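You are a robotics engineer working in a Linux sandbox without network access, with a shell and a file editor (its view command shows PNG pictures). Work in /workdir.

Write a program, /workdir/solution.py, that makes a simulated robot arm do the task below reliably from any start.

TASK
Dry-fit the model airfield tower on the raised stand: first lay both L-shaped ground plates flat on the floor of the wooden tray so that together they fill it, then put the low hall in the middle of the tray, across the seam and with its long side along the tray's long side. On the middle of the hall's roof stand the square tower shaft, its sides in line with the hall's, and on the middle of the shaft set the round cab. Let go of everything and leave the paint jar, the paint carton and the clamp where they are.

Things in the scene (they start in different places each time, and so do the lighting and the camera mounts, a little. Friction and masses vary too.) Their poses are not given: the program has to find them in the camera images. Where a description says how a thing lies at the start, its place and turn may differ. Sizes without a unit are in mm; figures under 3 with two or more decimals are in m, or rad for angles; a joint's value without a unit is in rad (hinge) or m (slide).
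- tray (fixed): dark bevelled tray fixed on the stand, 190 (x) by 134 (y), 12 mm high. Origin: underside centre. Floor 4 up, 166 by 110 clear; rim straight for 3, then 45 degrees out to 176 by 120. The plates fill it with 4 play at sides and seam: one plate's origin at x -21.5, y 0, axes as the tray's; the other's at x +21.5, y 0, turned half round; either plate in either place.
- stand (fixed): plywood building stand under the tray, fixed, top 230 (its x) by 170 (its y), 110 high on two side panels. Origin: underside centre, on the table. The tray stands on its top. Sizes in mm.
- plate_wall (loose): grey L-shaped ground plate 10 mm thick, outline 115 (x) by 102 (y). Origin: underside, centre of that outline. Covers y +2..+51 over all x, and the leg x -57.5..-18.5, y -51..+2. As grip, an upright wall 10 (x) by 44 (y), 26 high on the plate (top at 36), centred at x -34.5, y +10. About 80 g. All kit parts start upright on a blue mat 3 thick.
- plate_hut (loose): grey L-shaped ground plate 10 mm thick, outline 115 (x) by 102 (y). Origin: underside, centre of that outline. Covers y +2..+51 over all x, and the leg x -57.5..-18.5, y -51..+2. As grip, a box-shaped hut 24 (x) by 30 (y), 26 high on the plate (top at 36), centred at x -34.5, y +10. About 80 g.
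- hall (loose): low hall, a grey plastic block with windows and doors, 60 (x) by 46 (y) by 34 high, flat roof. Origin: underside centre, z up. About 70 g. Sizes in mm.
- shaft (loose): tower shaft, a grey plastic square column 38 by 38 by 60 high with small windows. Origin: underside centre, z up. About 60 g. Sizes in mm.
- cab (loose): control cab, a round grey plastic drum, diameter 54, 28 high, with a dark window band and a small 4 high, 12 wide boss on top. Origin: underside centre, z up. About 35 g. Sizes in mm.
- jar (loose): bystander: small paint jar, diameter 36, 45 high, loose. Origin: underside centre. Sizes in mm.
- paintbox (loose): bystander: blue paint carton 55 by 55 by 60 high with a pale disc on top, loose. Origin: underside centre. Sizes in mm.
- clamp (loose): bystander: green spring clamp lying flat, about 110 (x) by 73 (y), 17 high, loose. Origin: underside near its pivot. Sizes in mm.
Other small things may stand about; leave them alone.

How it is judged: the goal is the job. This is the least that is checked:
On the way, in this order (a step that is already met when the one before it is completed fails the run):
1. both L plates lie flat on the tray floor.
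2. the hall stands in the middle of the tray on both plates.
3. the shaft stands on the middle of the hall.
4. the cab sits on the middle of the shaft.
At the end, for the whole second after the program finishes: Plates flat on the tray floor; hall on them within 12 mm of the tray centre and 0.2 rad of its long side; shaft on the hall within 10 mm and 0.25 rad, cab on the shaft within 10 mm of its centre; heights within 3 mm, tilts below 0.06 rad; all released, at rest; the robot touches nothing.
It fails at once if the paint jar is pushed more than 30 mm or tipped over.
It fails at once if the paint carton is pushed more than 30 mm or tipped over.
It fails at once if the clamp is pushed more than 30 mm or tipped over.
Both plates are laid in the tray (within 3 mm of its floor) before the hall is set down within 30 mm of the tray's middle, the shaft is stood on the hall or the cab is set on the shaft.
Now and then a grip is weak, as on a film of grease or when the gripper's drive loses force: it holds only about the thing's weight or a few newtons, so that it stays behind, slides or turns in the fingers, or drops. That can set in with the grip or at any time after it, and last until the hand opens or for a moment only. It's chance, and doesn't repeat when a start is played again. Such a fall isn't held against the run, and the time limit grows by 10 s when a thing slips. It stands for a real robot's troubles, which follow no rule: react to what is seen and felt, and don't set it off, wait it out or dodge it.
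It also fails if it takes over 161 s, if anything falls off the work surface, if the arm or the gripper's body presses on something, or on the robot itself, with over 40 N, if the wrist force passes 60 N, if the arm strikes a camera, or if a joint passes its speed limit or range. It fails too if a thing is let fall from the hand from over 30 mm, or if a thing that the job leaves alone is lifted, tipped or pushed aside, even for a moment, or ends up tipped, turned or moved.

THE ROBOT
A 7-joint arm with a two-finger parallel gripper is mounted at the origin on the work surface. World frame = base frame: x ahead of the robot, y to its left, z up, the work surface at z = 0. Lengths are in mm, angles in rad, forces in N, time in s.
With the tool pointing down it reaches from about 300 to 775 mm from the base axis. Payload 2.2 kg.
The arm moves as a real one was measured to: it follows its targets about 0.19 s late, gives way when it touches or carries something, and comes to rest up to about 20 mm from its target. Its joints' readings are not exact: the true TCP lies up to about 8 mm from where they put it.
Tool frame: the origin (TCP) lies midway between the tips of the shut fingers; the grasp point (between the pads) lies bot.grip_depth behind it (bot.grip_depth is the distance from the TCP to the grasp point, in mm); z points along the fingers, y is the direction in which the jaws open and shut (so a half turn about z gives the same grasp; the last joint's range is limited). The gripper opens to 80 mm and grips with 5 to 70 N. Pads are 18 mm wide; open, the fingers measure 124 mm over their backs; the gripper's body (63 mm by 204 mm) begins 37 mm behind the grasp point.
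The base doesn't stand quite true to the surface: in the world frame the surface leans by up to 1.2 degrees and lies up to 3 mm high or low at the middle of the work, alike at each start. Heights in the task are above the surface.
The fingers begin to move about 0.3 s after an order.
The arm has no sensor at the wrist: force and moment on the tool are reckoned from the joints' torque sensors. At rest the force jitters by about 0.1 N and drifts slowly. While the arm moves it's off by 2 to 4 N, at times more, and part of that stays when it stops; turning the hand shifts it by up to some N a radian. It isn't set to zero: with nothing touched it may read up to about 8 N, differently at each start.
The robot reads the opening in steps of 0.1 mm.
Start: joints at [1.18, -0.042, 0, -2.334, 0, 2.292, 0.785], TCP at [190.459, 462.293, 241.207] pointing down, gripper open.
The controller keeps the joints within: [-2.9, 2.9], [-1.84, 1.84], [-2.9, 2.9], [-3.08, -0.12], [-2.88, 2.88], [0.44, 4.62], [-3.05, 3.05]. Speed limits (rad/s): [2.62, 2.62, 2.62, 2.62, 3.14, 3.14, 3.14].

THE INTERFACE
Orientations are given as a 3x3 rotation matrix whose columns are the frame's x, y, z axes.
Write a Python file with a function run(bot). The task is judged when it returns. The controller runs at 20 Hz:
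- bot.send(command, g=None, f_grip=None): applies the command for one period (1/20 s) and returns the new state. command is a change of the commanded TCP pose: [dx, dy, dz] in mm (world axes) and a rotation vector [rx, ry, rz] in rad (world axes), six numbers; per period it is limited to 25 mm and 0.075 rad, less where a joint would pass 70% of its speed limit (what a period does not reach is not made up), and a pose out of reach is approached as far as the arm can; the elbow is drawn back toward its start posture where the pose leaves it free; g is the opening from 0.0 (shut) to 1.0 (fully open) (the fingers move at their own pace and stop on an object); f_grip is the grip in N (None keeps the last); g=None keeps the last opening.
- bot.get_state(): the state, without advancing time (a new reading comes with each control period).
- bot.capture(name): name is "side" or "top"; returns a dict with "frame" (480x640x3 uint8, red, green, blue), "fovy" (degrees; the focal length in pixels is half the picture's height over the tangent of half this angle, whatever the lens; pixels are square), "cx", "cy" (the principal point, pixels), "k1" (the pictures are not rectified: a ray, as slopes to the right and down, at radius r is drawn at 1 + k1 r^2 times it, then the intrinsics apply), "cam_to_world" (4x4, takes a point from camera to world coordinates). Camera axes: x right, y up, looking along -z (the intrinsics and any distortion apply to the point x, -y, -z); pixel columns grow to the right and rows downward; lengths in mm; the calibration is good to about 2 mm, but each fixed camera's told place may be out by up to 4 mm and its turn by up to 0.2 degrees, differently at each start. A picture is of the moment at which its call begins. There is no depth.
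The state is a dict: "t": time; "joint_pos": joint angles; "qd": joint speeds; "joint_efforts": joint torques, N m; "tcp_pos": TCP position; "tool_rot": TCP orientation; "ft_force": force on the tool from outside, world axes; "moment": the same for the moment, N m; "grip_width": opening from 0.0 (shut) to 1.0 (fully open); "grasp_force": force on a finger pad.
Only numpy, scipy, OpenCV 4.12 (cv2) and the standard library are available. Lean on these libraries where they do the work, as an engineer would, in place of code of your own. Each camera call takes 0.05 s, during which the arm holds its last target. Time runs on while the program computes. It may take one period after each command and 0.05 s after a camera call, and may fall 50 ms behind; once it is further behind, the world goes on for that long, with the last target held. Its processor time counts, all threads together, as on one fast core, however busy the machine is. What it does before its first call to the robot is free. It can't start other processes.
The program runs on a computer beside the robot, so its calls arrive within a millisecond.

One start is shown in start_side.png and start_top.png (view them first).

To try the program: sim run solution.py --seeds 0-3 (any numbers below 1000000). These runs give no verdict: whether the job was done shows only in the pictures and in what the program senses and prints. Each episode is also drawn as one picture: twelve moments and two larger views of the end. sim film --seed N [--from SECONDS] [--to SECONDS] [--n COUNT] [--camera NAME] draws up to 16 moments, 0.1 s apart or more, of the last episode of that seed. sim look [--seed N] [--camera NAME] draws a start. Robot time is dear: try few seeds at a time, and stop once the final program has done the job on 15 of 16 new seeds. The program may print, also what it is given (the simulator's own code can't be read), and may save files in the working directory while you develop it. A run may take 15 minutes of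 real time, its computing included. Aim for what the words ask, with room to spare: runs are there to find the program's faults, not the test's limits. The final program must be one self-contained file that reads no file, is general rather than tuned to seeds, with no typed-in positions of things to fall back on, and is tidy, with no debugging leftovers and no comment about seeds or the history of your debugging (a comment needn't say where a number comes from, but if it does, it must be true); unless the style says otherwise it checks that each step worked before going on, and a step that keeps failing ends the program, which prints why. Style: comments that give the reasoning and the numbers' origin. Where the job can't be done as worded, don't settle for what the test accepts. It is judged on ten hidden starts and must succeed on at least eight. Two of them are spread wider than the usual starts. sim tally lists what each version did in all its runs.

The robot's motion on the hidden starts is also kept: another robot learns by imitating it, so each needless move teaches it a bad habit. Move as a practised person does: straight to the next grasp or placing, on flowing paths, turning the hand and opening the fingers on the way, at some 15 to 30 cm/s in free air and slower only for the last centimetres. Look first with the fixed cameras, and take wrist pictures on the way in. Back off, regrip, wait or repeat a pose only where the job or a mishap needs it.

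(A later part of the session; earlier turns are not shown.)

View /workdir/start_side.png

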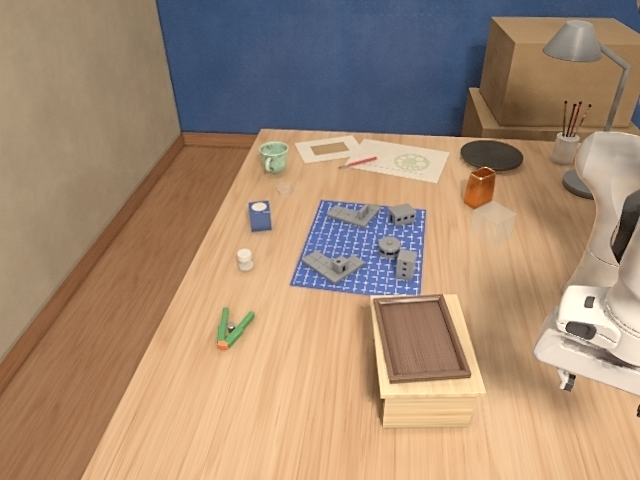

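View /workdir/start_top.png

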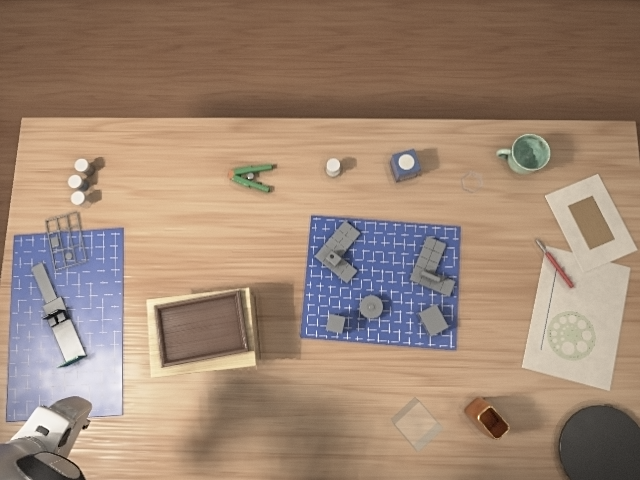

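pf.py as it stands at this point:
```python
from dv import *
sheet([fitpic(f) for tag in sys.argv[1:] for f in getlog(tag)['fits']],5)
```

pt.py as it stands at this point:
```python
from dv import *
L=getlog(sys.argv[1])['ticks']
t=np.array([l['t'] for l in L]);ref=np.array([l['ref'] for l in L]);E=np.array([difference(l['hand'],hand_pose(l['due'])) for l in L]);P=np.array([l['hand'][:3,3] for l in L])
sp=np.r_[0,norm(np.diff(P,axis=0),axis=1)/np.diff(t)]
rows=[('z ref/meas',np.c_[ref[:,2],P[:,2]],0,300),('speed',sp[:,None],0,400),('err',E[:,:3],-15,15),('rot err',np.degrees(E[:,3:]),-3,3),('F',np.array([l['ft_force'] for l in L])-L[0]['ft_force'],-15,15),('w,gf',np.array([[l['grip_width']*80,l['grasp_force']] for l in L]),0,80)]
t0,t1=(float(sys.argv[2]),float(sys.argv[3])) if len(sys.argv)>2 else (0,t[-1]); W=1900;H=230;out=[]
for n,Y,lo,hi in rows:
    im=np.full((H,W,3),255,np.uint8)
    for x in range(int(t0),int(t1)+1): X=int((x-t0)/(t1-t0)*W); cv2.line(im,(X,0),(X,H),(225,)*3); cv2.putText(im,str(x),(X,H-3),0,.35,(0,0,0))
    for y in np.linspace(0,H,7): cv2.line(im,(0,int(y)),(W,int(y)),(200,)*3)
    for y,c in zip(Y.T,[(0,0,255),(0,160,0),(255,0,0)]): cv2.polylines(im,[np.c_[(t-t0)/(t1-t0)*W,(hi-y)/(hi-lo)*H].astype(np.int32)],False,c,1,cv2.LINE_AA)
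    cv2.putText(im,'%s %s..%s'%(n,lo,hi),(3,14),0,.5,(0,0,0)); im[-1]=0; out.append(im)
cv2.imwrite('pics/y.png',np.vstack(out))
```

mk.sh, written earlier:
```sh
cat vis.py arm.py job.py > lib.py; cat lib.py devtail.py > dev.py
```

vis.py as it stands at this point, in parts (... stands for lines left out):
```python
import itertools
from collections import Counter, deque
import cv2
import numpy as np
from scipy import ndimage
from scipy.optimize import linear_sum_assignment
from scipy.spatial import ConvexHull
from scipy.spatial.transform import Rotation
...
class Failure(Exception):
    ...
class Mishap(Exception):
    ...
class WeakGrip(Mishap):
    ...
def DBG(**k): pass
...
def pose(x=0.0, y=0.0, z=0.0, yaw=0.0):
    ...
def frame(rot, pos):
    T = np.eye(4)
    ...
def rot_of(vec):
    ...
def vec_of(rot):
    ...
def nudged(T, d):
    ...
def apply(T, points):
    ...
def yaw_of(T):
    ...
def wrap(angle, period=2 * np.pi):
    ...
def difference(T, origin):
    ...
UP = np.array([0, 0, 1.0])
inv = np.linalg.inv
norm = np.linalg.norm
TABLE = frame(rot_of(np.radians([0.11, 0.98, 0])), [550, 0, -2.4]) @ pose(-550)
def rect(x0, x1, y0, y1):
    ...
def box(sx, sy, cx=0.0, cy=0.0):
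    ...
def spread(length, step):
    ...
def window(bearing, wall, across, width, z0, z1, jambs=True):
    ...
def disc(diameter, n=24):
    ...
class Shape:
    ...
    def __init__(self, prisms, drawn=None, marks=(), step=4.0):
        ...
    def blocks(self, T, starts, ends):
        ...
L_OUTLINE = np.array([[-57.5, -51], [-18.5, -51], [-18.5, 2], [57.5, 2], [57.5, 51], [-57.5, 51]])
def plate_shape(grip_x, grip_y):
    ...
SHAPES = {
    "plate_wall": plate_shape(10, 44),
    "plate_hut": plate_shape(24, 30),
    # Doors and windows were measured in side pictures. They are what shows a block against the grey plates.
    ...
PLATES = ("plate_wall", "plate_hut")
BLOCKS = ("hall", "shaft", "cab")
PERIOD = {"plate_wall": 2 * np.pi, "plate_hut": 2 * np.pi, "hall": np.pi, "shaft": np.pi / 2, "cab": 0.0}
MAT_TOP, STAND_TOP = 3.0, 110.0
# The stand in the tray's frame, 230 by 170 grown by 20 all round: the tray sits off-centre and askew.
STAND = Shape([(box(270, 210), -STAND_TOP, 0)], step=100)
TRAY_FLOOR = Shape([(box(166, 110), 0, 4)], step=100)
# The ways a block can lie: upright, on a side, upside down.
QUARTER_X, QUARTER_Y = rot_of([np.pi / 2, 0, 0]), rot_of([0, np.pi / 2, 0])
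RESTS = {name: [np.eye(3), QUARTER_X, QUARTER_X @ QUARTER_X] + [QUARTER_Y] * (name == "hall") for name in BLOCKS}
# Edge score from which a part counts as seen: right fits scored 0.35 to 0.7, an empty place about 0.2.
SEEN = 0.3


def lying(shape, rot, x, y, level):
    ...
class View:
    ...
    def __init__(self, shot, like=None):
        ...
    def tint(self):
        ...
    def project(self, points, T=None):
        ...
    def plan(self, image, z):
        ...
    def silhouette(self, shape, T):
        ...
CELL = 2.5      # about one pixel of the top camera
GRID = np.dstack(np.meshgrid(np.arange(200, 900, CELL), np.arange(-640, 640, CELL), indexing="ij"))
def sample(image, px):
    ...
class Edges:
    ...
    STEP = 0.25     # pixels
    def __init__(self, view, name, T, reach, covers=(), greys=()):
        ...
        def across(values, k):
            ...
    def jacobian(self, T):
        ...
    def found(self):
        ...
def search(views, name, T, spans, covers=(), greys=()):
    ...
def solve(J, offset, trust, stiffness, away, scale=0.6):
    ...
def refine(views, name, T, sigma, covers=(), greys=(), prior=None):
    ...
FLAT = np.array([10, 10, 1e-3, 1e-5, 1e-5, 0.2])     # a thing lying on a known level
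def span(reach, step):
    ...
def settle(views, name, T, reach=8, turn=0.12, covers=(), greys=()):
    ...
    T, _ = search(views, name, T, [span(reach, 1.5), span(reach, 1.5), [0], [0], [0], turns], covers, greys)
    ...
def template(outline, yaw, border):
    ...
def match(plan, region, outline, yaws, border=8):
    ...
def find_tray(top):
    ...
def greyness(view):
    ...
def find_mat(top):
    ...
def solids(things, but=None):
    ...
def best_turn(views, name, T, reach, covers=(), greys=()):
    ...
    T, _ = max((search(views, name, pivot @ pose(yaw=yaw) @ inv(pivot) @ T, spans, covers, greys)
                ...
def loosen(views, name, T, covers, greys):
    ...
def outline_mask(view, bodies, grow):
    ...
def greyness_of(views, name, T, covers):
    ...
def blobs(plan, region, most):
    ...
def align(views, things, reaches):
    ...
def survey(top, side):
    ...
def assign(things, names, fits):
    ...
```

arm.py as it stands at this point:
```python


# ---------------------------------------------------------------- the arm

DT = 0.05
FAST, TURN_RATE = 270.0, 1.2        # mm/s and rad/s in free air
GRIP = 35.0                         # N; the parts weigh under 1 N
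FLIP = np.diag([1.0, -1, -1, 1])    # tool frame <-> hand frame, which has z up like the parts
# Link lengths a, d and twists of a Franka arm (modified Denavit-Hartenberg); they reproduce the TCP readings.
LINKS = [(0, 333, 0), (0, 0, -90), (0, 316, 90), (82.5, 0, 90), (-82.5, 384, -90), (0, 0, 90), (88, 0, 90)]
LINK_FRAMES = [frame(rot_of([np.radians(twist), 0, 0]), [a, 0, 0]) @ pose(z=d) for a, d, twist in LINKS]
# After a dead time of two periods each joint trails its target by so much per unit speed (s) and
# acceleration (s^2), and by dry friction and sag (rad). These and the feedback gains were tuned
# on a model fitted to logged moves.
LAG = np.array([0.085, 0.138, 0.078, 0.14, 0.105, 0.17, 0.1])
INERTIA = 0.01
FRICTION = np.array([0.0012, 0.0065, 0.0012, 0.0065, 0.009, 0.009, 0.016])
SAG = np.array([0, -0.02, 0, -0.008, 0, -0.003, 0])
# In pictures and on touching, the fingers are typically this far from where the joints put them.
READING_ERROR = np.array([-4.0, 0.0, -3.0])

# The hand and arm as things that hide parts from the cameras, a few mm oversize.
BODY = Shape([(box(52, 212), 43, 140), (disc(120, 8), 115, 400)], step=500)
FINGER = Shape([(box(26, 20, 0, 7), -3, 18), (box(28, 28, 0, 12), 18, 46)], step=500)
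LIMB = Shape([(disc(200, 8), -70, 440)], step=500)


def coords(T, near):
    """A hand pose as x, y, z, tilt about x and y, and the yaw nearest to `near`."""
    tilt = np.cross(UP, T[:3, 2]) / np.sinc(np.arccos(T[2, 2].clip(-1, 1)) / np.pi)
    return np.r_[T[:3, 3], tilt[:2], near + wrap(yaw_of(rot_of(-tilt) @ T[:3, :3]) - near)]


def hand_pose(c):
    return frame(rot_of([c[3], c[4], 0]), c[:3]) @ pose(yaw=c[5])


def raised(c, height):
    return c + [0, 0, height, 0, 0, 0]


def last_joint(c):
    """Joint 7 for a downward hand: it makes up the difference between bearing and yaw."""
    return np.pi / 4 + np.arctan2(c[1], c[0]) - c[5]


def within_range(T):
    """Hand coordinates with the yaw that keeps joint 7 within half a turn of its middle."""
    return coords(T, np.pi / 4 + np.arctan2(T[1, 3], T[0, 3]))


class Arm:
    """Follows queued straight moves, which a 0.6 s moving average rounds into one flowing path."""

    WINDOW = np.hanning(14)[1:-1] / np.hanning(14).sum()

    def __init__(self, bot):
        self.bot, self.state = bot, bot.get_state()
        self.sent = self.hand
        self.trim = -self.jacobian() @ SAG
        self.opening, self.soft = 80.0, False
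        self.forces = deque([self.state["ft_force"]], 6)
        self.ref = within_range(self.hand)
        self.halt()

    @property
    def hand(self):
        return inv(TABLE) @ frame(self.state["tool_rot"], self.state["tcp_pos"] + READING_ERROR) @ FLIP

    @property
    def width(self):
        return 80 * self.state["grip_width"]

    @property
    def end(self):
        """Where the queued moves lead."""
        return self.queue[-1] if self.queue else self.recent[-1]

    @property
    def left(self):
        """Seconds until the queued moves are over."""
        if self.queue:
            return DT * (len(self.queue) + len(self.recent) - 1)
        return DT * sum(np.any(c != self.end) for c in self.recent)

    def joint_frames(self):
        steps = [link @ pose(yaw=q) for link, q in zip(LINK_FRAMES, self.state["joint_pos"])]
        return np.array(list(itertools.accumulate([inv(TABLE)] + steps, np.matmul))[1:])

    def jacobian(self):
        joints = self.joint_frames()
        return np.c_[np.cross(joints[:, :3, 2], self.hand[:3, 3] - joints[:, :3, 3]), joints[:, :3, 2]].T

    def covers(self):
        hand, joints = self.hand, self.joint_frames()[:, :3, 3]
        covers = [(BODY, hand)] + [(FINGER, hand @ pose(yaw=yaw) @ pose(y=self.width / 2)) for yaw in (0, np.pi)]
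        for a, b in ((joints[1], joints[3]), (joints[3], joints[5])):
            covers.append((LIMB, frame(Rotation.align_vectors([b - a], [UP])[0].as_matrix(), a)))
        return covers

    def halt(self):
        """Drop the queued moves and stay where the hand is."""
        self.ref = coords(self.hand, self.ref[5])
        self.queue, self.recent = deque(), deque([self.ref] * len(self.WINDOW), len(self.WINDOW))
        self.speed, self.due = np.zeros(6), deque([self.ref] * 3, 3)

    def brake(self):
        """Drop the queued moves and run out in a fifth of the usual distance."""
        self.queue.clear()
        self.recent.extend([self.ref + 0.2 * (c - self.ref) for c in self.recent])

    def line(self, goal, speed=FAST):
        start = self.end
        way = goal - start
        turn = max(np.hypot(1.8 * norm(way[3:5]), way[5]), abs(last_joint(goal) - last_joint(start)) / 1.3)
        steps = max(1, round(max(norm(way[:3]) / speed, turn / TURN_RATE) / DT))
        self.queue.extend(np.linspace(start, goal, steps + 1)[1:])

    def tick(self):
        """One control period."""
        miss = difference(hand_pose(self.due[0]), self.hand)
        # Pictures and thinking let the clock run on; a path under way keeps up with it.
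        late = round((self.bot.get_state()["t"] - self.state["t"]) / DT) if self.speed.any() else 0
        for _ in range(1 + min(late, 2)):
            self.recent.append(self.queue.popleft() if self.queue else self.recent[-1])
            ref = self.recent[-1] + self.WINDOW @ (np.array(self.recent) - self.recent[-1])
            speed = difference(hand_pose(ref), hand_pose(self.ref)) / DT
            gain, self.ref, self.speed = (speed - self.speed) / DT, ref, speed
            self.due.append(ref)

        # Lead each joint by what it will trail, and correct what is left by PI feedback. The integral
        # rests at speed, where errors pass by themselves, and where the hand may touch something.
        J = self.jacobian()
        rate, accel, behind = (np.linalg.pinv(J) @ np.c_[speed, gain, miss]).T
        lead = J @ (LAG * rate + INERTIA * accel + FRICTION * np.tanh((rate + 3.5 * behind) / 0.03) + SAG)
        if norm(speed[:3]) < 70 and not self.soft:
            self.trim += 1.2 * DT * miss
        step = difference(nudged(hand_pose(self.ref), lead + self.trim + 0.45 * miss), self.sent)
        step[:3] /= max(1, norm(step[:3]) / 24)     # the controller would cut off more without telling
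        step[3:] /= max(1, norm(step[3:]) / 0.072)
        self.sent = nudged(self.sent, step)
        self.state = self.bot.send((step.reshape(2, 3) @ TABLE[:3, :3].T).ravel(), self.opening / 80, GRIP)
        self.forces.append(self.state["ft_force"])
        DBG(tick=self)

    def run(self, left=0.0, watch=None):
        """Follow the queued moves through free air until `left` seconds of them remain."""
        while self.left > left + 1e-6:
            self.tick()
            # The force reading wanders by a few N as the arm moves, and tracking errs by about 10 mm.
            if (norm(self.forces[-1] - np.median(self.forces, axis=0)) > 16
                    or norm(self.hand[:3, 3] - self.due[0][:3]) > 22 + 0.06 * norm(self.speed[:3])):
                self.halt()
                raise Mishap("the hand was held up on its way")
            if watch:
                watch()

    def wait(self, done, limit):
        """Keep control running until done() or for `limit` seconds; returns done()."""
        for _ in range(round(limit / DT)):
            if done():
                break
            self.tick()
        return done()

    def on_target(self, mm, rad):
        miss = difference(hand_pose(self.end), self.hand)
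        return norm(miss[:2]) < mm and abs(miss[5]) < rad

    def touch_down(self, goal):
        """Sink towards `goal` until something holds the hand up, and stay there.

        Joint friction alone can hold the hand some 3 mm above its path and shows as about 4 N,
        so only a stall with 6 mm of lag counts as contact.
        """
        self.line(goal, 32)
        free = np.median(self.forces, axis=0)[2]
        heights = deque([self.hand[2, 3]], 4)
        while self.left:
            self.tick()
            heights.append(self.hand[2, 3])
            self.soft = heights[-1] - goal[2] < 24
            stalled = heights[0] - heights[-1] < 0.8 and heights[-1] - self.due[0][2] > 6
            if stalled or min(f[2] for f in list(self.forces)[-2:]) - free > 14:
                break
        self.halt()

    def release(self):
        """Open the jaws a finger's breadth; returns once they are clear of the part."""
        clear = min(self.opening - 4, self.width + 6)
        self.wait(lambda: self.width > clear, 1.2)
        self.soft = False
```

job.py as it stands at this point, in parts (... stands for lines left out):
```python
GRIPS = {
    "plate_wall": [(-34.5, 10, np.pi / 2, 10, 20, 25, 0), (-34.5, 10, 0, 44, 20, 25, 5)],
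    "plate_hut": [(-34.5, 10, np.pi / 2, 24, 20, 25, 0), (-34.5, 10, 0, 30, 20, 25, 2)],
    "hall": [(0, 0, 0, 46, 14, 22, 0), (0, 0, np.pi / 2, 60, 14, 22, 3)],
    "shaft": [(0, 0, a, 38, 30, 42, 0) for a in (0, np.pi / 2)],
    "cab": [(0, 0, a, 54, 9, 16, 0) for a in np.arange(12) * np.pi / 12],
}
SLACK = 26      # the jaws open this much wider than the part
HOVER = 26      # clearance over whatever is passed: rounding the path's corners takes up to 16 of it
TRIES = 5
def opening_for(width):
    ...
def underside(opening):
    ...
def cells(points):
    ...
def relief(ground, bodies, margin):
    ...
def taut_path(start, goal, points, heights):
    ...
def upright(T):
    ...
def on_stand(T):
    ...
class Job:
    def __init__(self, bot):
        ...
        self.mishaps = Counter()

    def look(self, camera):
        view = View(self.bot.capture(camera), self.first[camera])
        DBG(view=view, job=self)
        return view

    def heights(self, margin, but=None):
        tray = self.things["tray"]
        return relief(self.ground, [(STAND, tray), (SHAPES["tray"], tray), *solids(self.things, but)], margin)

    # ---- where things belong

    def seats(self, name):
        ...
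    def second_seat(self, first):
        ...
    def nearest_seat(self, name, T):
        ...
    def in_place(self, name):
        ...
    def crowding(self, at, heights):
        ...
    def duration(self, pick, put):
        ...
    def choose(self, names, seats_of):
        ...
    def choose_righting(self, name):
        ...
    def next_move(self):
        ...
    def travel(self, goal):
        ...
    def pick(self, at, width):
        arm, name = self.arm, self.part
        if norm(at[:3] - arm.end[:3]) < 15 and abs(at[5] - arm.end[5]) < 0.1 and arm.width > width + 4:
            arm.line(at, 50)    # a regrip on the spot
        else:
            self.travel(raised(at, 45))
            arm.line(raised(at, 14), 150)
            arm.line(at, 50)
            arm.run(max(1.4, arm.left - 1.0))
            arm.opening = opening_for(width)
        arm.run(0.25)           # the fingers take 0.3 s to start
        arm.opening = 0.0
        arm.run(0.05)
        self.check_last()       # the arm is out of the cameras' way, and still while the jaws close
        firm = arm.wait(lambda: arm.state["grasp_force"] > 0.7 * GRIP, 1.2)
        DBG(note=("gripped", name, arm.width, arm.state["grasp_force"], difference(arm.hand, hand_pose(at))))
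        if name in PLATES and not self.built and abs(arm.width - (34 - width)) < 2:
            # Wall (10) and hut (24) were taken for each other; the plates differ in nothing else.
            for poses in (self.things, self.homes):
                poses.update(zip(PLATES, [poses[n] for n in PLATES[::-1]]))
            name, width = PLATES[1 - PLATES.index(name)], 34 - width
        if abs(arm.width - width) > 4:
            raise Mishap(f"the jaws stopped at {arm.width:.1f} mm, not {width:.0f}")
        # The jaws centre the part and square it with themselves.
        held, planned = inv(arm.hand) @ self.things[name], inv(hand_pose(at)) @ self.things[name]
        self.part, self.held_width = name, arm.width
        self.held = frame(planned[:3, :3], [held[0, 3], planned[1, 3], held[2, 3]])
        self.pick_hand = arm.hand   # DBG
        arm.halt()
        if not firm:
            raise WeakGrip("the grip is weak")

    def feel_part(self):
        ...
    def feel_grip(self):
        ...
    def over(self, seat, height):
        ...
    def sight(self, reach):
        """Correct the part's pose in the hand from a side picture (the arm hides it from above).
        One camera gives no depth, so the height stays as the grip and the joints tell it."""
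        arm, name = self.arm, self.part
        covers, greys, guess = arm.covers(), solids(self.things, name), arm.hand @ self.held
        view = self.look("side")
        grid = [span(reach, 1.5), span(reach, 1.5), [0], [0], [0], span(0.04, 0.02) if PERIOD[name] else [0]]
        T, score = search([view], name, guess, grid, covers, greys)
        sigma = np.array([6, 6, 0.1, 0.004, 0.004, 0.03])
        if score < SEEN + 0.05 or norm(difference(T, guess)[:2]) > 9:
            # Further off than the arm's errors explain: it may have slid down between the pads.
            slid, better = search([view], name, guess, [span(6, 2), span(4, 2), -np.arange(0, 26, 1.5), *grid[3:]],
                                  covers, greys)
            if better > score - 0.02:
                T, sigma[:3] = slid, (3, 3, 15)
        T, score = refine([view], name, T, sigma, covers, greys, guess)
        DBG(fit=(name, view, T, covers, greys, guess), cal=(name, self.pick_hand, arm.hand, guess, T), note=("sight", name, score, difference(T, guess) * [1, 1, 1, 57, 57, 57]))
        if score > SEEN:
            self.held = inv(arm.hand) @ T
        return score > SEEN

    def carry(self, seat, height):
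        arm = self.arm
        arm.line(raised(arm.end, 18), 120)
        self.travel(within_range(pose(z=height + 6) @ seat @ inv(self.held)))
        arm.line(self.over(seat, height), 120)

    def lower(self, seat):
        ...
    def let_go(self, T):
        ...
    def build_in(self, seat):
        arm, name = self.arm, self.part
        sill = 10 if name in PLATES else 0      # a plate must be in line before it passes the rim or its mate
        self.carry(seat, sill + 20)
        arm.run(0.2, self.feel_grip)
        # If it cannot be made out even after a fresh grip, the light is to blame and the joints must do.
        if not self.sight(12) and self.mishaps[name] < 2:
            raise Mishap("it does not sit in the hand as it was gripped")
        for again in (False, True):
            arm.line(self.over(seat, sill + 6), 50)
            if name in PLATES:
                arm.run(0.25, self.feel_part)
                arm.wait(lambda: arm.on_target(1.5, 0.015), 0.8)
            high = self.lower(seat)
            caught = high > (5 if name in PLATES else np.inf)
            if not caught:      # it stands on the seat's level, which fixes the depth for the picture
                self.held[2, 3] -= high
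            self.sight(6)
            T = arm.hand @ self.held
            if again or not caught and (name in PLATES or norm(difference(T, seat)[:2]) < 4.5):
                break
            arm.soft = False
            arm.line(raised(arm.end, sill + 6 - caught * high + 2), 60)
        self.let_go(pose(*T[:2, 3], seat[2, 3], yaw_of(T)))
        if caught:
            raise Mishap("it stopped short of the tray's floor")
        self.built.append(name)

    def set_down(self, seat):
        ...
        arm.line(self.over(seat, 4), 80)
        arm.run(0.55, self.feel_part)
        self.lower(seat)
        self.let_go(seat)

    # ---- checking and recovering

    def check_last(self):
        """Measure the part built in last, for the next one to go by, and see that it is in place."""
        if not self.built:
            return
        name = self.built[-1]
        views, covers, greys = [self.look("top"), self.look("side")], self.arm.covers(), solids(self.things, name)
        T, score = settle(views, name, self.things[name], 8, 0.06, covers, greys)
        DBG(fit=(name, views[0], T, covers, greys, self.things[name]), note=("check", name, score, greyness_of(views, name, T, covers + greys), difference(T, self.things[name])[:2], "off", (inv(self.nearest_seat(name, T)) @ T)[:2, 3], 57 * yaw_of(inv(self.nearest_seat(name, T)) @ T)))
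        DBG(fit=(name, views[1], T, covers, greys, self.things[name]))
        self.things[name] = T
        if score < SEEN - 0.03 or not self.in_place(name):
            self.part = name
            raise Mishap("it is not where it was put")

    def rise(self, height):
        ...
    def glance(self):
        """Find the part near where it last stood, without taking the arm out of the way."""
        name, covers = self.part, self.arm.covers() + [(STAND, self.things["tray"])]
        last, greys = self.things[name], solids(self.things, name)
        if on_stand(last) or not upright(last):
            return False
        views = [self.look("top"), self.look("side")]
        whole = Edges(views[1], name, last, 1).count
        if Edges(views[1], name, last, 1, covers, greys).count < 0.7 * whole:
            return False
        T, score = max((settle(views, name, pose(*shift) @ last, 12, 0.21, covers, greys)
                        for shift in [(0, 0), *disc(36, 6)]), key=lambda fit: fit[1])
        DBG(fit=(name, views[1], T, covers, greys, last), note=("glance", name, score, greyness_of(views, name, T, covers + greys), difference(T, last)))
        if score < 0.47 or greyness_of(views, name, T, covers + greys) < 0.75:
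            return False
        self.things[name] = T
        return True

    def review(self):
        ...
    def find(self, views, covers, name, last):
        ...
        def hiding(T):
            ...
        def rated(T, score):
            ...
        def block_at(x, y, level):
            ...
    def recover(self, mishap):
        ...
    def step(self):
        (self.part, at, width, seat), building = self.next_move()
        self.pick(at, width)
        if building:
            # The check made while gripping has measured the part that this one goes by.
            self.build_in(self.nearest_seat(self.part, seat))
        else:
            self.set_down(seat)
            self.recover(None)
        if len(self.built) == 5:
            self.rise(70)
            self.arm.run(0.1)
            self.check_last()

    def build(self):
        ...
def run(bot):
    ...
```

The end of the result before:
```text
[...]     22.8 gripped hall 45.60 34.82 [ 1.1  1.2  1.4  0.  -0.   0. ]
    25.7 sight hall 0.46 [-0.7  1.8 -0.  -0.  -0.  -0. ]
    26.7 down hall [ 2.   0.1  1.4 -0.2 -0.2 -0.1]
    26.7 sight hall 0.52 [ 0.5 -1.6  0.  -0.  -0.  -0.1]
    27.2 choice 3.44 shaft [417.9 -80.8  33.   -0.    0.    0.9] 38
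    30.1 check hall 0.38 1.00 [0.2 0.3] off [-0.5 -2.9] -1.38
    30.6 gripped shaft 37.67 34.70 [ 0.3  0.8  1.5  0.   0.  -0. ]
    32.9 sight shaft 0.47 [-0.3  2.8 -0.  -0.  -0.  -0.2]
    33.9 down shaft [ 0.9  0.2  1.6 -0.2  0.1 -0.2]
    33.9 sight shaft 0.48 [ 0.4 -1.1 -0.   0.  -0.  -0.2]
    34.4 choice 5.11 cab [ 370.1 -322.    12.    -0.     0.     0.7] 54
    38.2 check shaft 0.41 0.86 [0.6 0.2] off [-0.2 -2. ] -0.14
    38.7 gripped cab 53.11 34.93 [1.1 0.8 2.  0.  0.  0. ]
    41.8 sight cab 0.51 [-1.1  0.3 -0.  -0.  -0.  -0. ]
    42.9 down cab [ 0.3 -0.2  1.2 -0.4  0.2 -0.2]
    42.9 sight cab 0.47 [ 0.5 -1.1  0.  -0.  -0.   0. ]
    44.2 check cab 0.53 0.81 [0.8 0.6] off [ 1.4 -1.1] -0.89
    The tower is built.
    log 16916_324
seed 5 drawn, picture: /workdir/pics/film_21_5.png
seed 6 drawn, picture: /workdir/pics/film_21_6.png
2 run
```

```bash
cd /workdir; python3 pf.py 16913; python3 pt.py 16913 0 28
```

View /workdir/pics/z.png

View /workdir/pics/y.png

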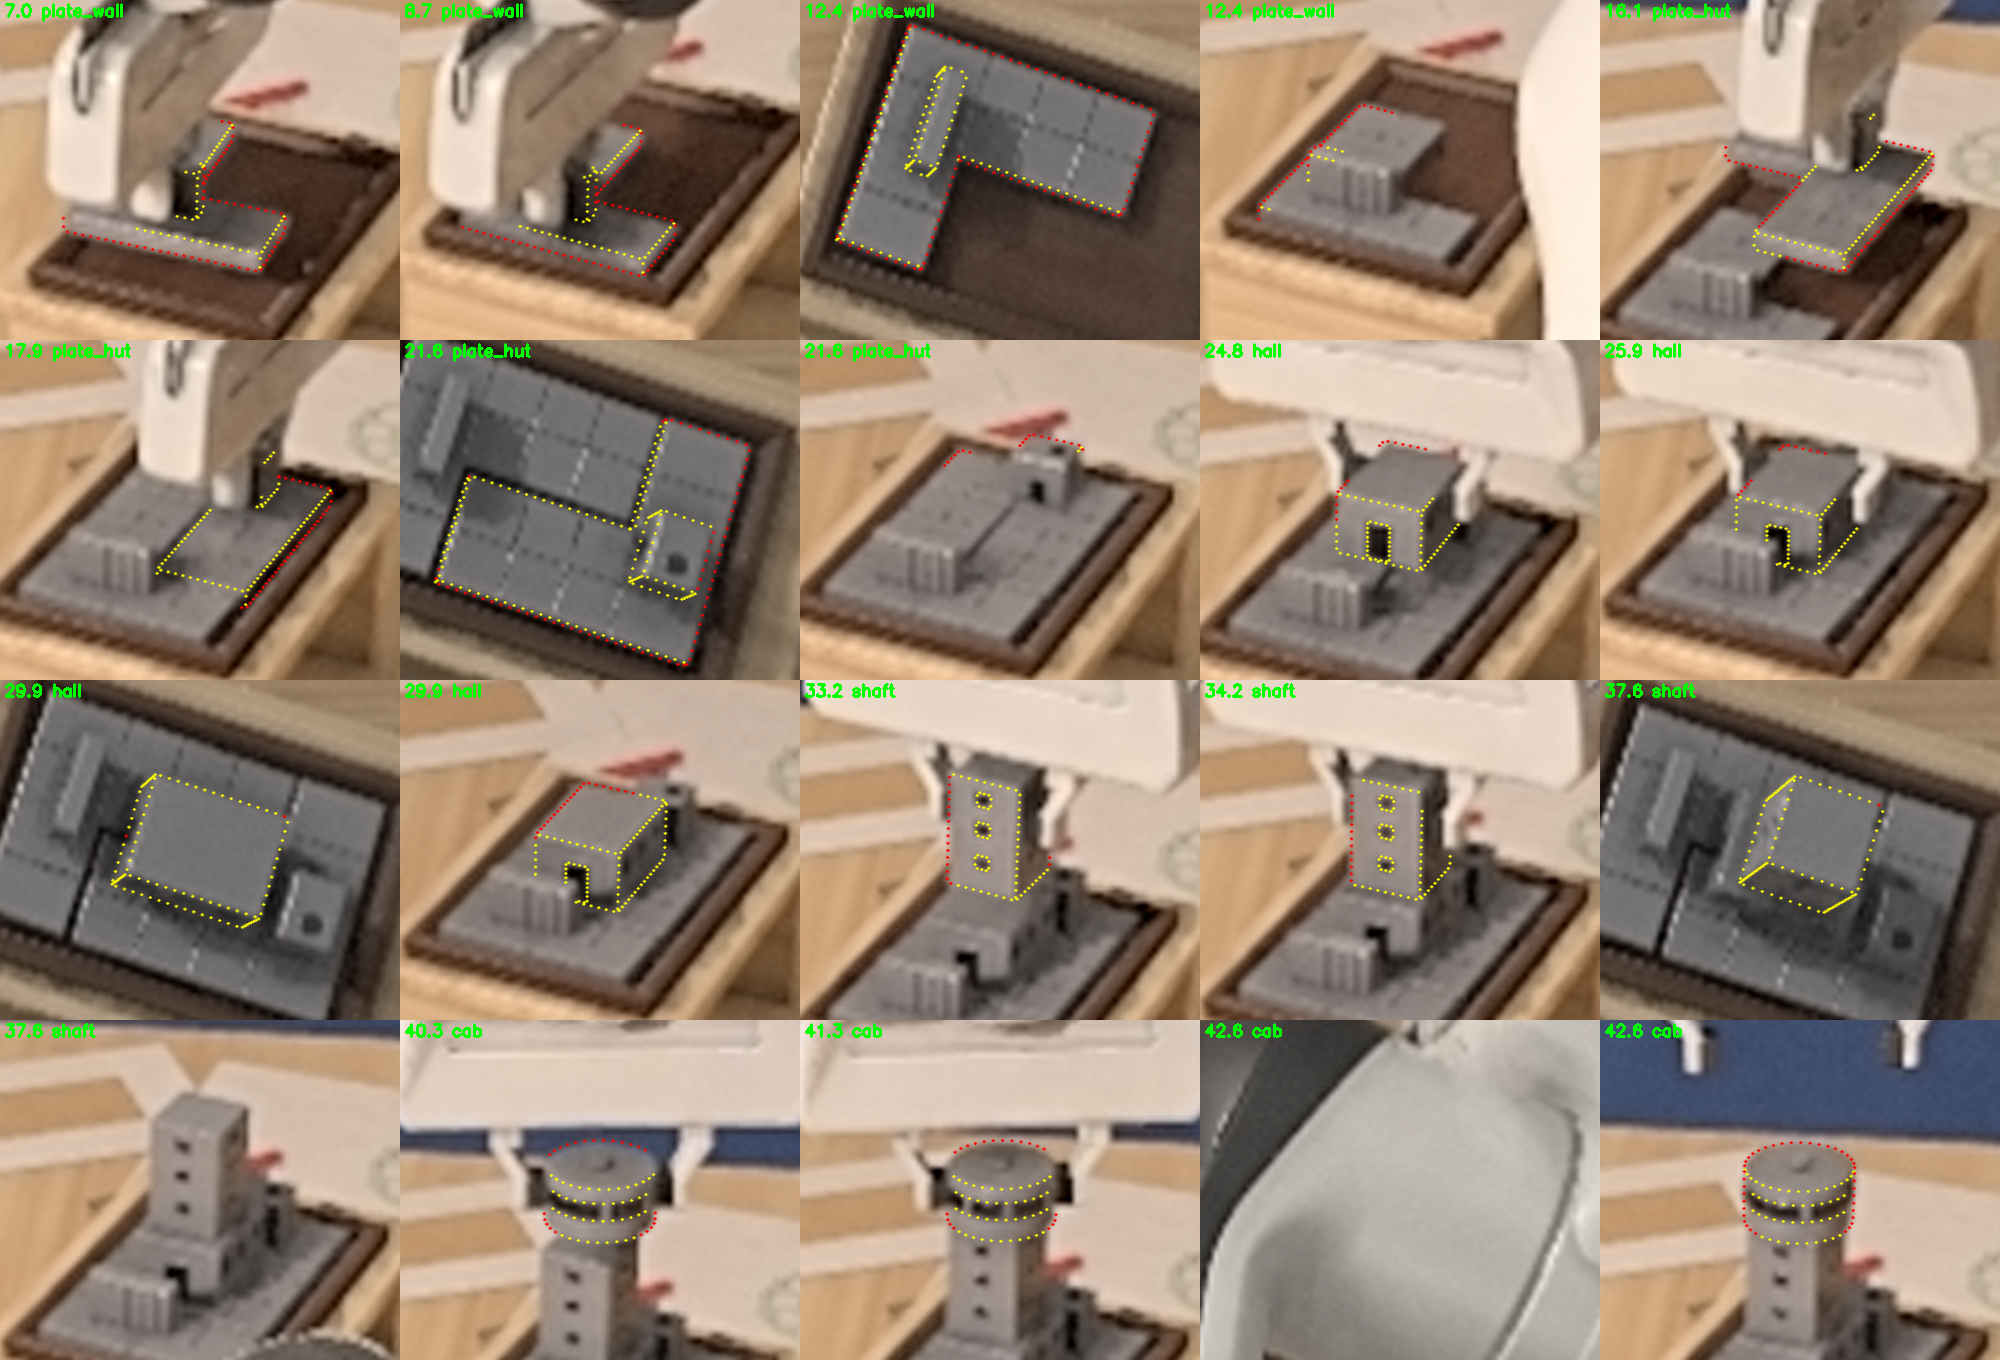

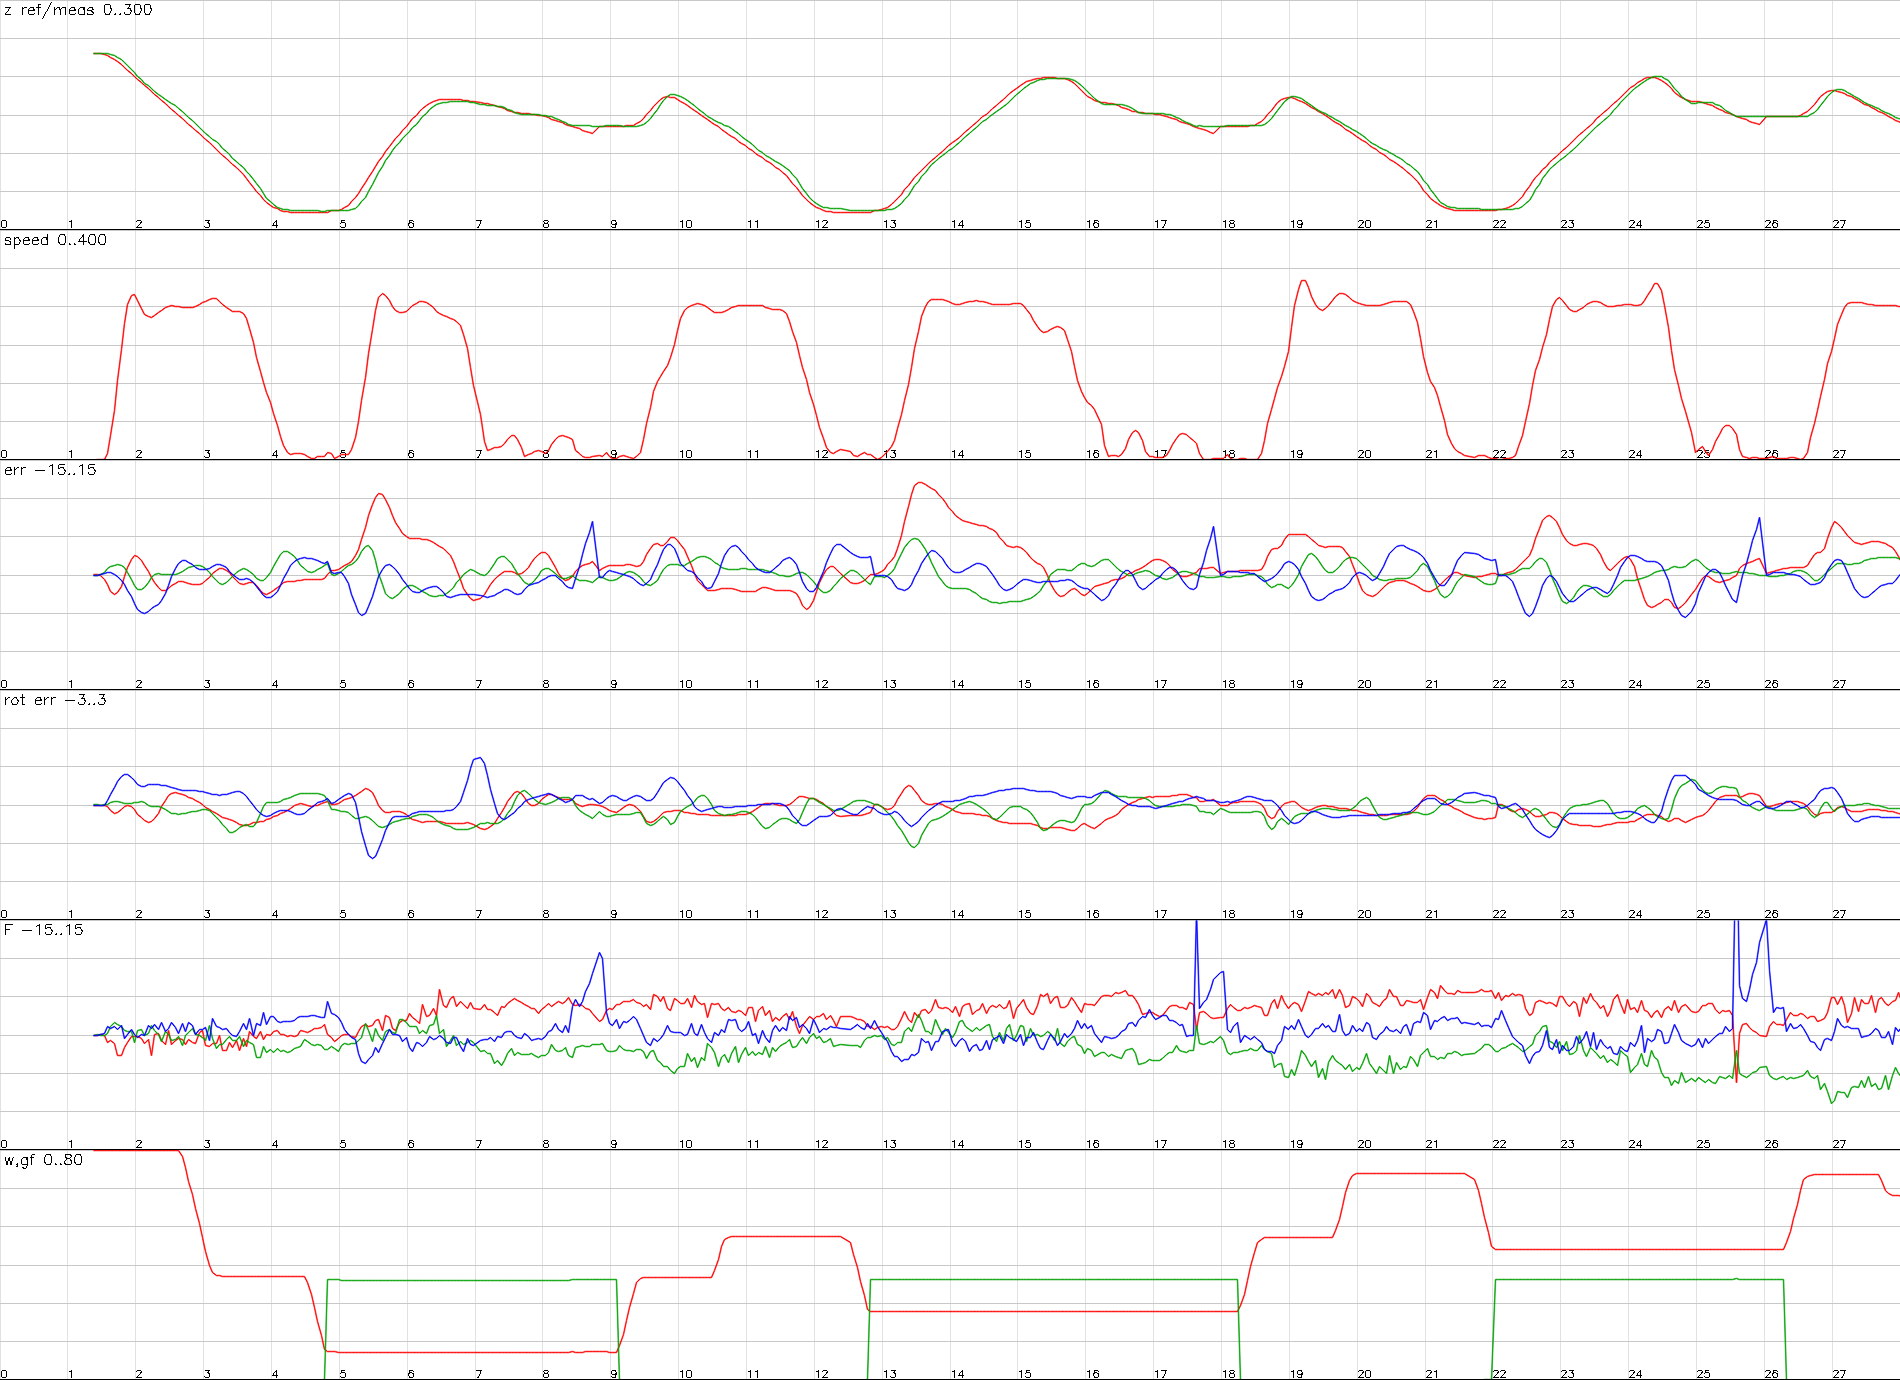

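```bash
cd /workdir; python3 - <<'E'
s=open('vis.py').read()
s=s.replace("# The ways a block","""RIM = Shape([(box(190, 9, 0, side * 62.5), 0, 12.5) for side in (-1, 1)]
            + [(box(9, 134, side * 90.5), 0, 12.5) for side in (-1, 1)], step=100)
# The ways a block""")
s=s.replace('''FLAT = ''','''def clearest(views, name, T, covers, greys):
    """The edge score of the pose in the view that shows it best."""
    seen = [Edges(view, name, T, 0, covers, greys) for view in views]
    return max((e.score[:, 0] @ e.weight / e.weight.sum() for e in seen if e.count > 25), default=0.0)


FLAT = ''')
open('vis.py','w').write(s)
s=open('arm.py').read()
s=s.replace("(disc(120, 8), 115, 400)","(disc(110, 8), 115, 370)").replace("disc(200, 8), -70, 440","disc(150, 8), -60, 430")
open('arm.py','w').write(s)
s=open('job.py').read()
s=s.replace("self.arm.covers()","self.covers()").replace("arm.covers()","self.covers()")
s=s.replace("    def heights(",'''    def covers(self):
        return self.arm.covers() + [(RIM, self.things["tray"])]

    def heights(''')
s=s.replace('''        self.carry(seat, sill + 20)
        arm.run(0.2, self.feel_grip)
''','''        self.carry(seat, sill + 26)
        arm.line(self.over(seat, sill + 14), 35)
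        arm.run(0.5, self.feel_grip)
''').replace('''            arm.line(self.over(seat, sill + 6), 50)
            if name in PLATES:
                arm.run(0.25, self.feel_part)
                arm.wait(lambda: arm.on_target(1.5, 0.015), 0.8)
''','''            arm.line(self.over(seat, sill + 10), 50)
            if name in PLATES:
                arm.line(self.over(seat, sill + 3), 32)
                arm.run(0.45, self.feel_part)
                arm.wait(lambda: arm.on_target(2.2, 0.02), 1.0)
''').replace('''        self.travel(within_range(pose(z=height + 6) @ seat @ inv(self.held)))
''','''        self.travel(within_range(pose(z=height + 4) @ seat @ inv(self.held)))
''').replace("sill + 6 - caught * high + 2","sill + 10 - caught * high")
s=s.replace("def check_last(self):",'def check_last(self, cameras=("top", "side")):').replace('''views, covers, greys = [self.look("top"), self.look("side")], self.covers(), solids(self.things, name)
        T, score = settle(views, name, self.things[name], 8, 0.06, covers, greys)
''','''views, covers, greys = [self.look(camera) for camera in cameras], self.covers(), solids(self.things, name)
        T, _ = settle(views, name, self.things[name], 8, 0.06, covers, greys)
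        score = clearest(views, name, T, covers, greys)
''').replace("DBG(fit=(name, views[1], T, covers, greys, self.things[name]))","DBG(fit=(name, views[-1], T, covers, greys, self.things[name]))").replace("if score < SEEN - 0.03 or","if score < SEEN - 0.05 or")
s=s.replace("""            self.check_last()

""","""            self.check_last(["side"])

""")
open('job.py','w').write(s)
E
cat > hook.py <<'E'

def hook(b):
    send=b.send; st=dict(p=None,n=0,done=set(),weak=False,s=None)
    def f(c,g=None,fg=None):
        s=st['s']
        if s is not None:
            w=s['grip_width']*80
            if g==0 and s['grasp_force']>20:
                if st['p'] is None: st['p']=s['tcp_pos'].copy()
                nm=min(dict(plate_wall=10,plate_hut=24,hall=46,shaft=38,cab=53).items(),key=lambda k:abs(k[1]-w))[0]
                if nm in FAULTS and nm not in st['done']:
                    kind,d=FAULTS[nm]
                    dist=norm(s['tcp_pos']-st['p']) if d>=0 else -norm(s['tcp_pos'][:2]-_J[0].things['tray'][:2,3])
                    if dist>d:
                        st['done'].add(nm); print('INJECT',nm,kind,s['t'],s['tcp_pos'])
                        if kind=='weak': st['weak']=True
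                        else: st['n']=4 if kind=='drop' else 1; st['g']=(w+(8 if kind=='drop' else 1.0))/80
            elif g>0: st['p']=None; st['weak']=False
        if st['n']: st['n']-=1; g=st['g']
        s=st['s']=send(c,g,fg)
        return dict(s,grasp_force=2.) if st['weak'] else s
    b.send=f
_J=[None]; _init=Job.__init__
def _i(self,bot): _J[0]=self; _init(self,bot)
Job.__init__=_i
E
sh mk.sh; (cat dev.py hook.py; echo "FAULTS=dict(plate_wall=('weak',5),plate_hut=('drop',15),hall=('drop',-110),shaft=('drop',40),cab=('drop',2))") > inj.py; sim run inj.py --seeds 7
```

```text
seed 7: ran (11.87 s, 1.43 s of it while the program computed)
  peaks (forces smoothed over 0.04 s; joint_speed as a share of its limit): {'wrist_N': 7.22, 'joint_speed': 0.28}
  printed:
    0.0 choice 5.22 plate_wall [656.1 147.6  23.   -0.   -0.    0. ] 10
    5.2 gripped plate_wall 9.70 35.00 [-0.4  1.1  1.1 -0.   0.   0. ]
    INJECT plate_wall weak 5.625 [664.  148.8  30.8]
    plate_wall: the grip went weak
    6.9 down plate_wall [-0.6  0.1 -0.1 -0.1 -0.   0.3]
    7.3 choice 2.90 plate_wall [656.1 147.6  23.   -0.   -0.    0. ] 10
    8.3 gripped plate_wall 9.70 34.97 [-1.   0.3  0.7 -0.   0.   0. ]
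    Traceback (most recent call last):
      File "/workdir/inj.py", line 1286, in run
        try: _run(b)
             ~~~~^^^
      File "/workdir/inj.py", line 1257, in run
        Job(bot).build()
        ~~~~~~~~~~~~~~^^
      File "/workdir/inj.py", line 1245, in build
        self.step()
        ~~~~~~~~~^^
      File "/workdir/inj.py", line 1228, in step
        self.build_in(self.nearest_seat(self.part, seat))
        ~~~~~~~~~~~~~^^^^^^^^^^^^^^^^^^^^^^^^^^^^^^^^^^^^
      File "/workdir/inj.py", line 1060, in build_in
        if not self.sight(12) and self.mishaps[name] < 2:
               ~~~~~~~~~~^^^^
      File "/workdir/inj.py", line 1029, in sight
        DBG(fit=(name, view, T, covers, greys, guess), cal=(name, self.pick_hand, arm.hand, guess, T), note=("sight", name, score, difference(T, guess) * [1, 1, 1, 57, 57, 57]))
        ~~~^^^^^^^^^^^^^^^^^^^^^^^^^^^^^^^^^^^^^^^^^^^^^^^^^^^^^^^^^^^^^^^^^^^^^^^^^^^^^^^^^^^^^^^^^^^^^^^^^^^^^^^^^^^^^^^^^^^^^^^^^^^^^^^^^^^^^^^^^^^^^^^^^^^^^^^^^^^^^^^^^^^^^^
      File "/workdir/inj.py", line 1272, in DBG
        _L['fits'].append((t,n,(v.rgb,v.T,v.grey,v.focal,v.centre,v.k1),T,[(nm[id(s)],x) for s,x in c],[(nm[id(s)],x) for s,x in g],guess))
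                                                                            ~~^^^^^^^
    KeyError: 140718470117200
    
    log 16991_925
seed 7 drawn, picture: /workdir/pics/film_22_7.png
1 run
```

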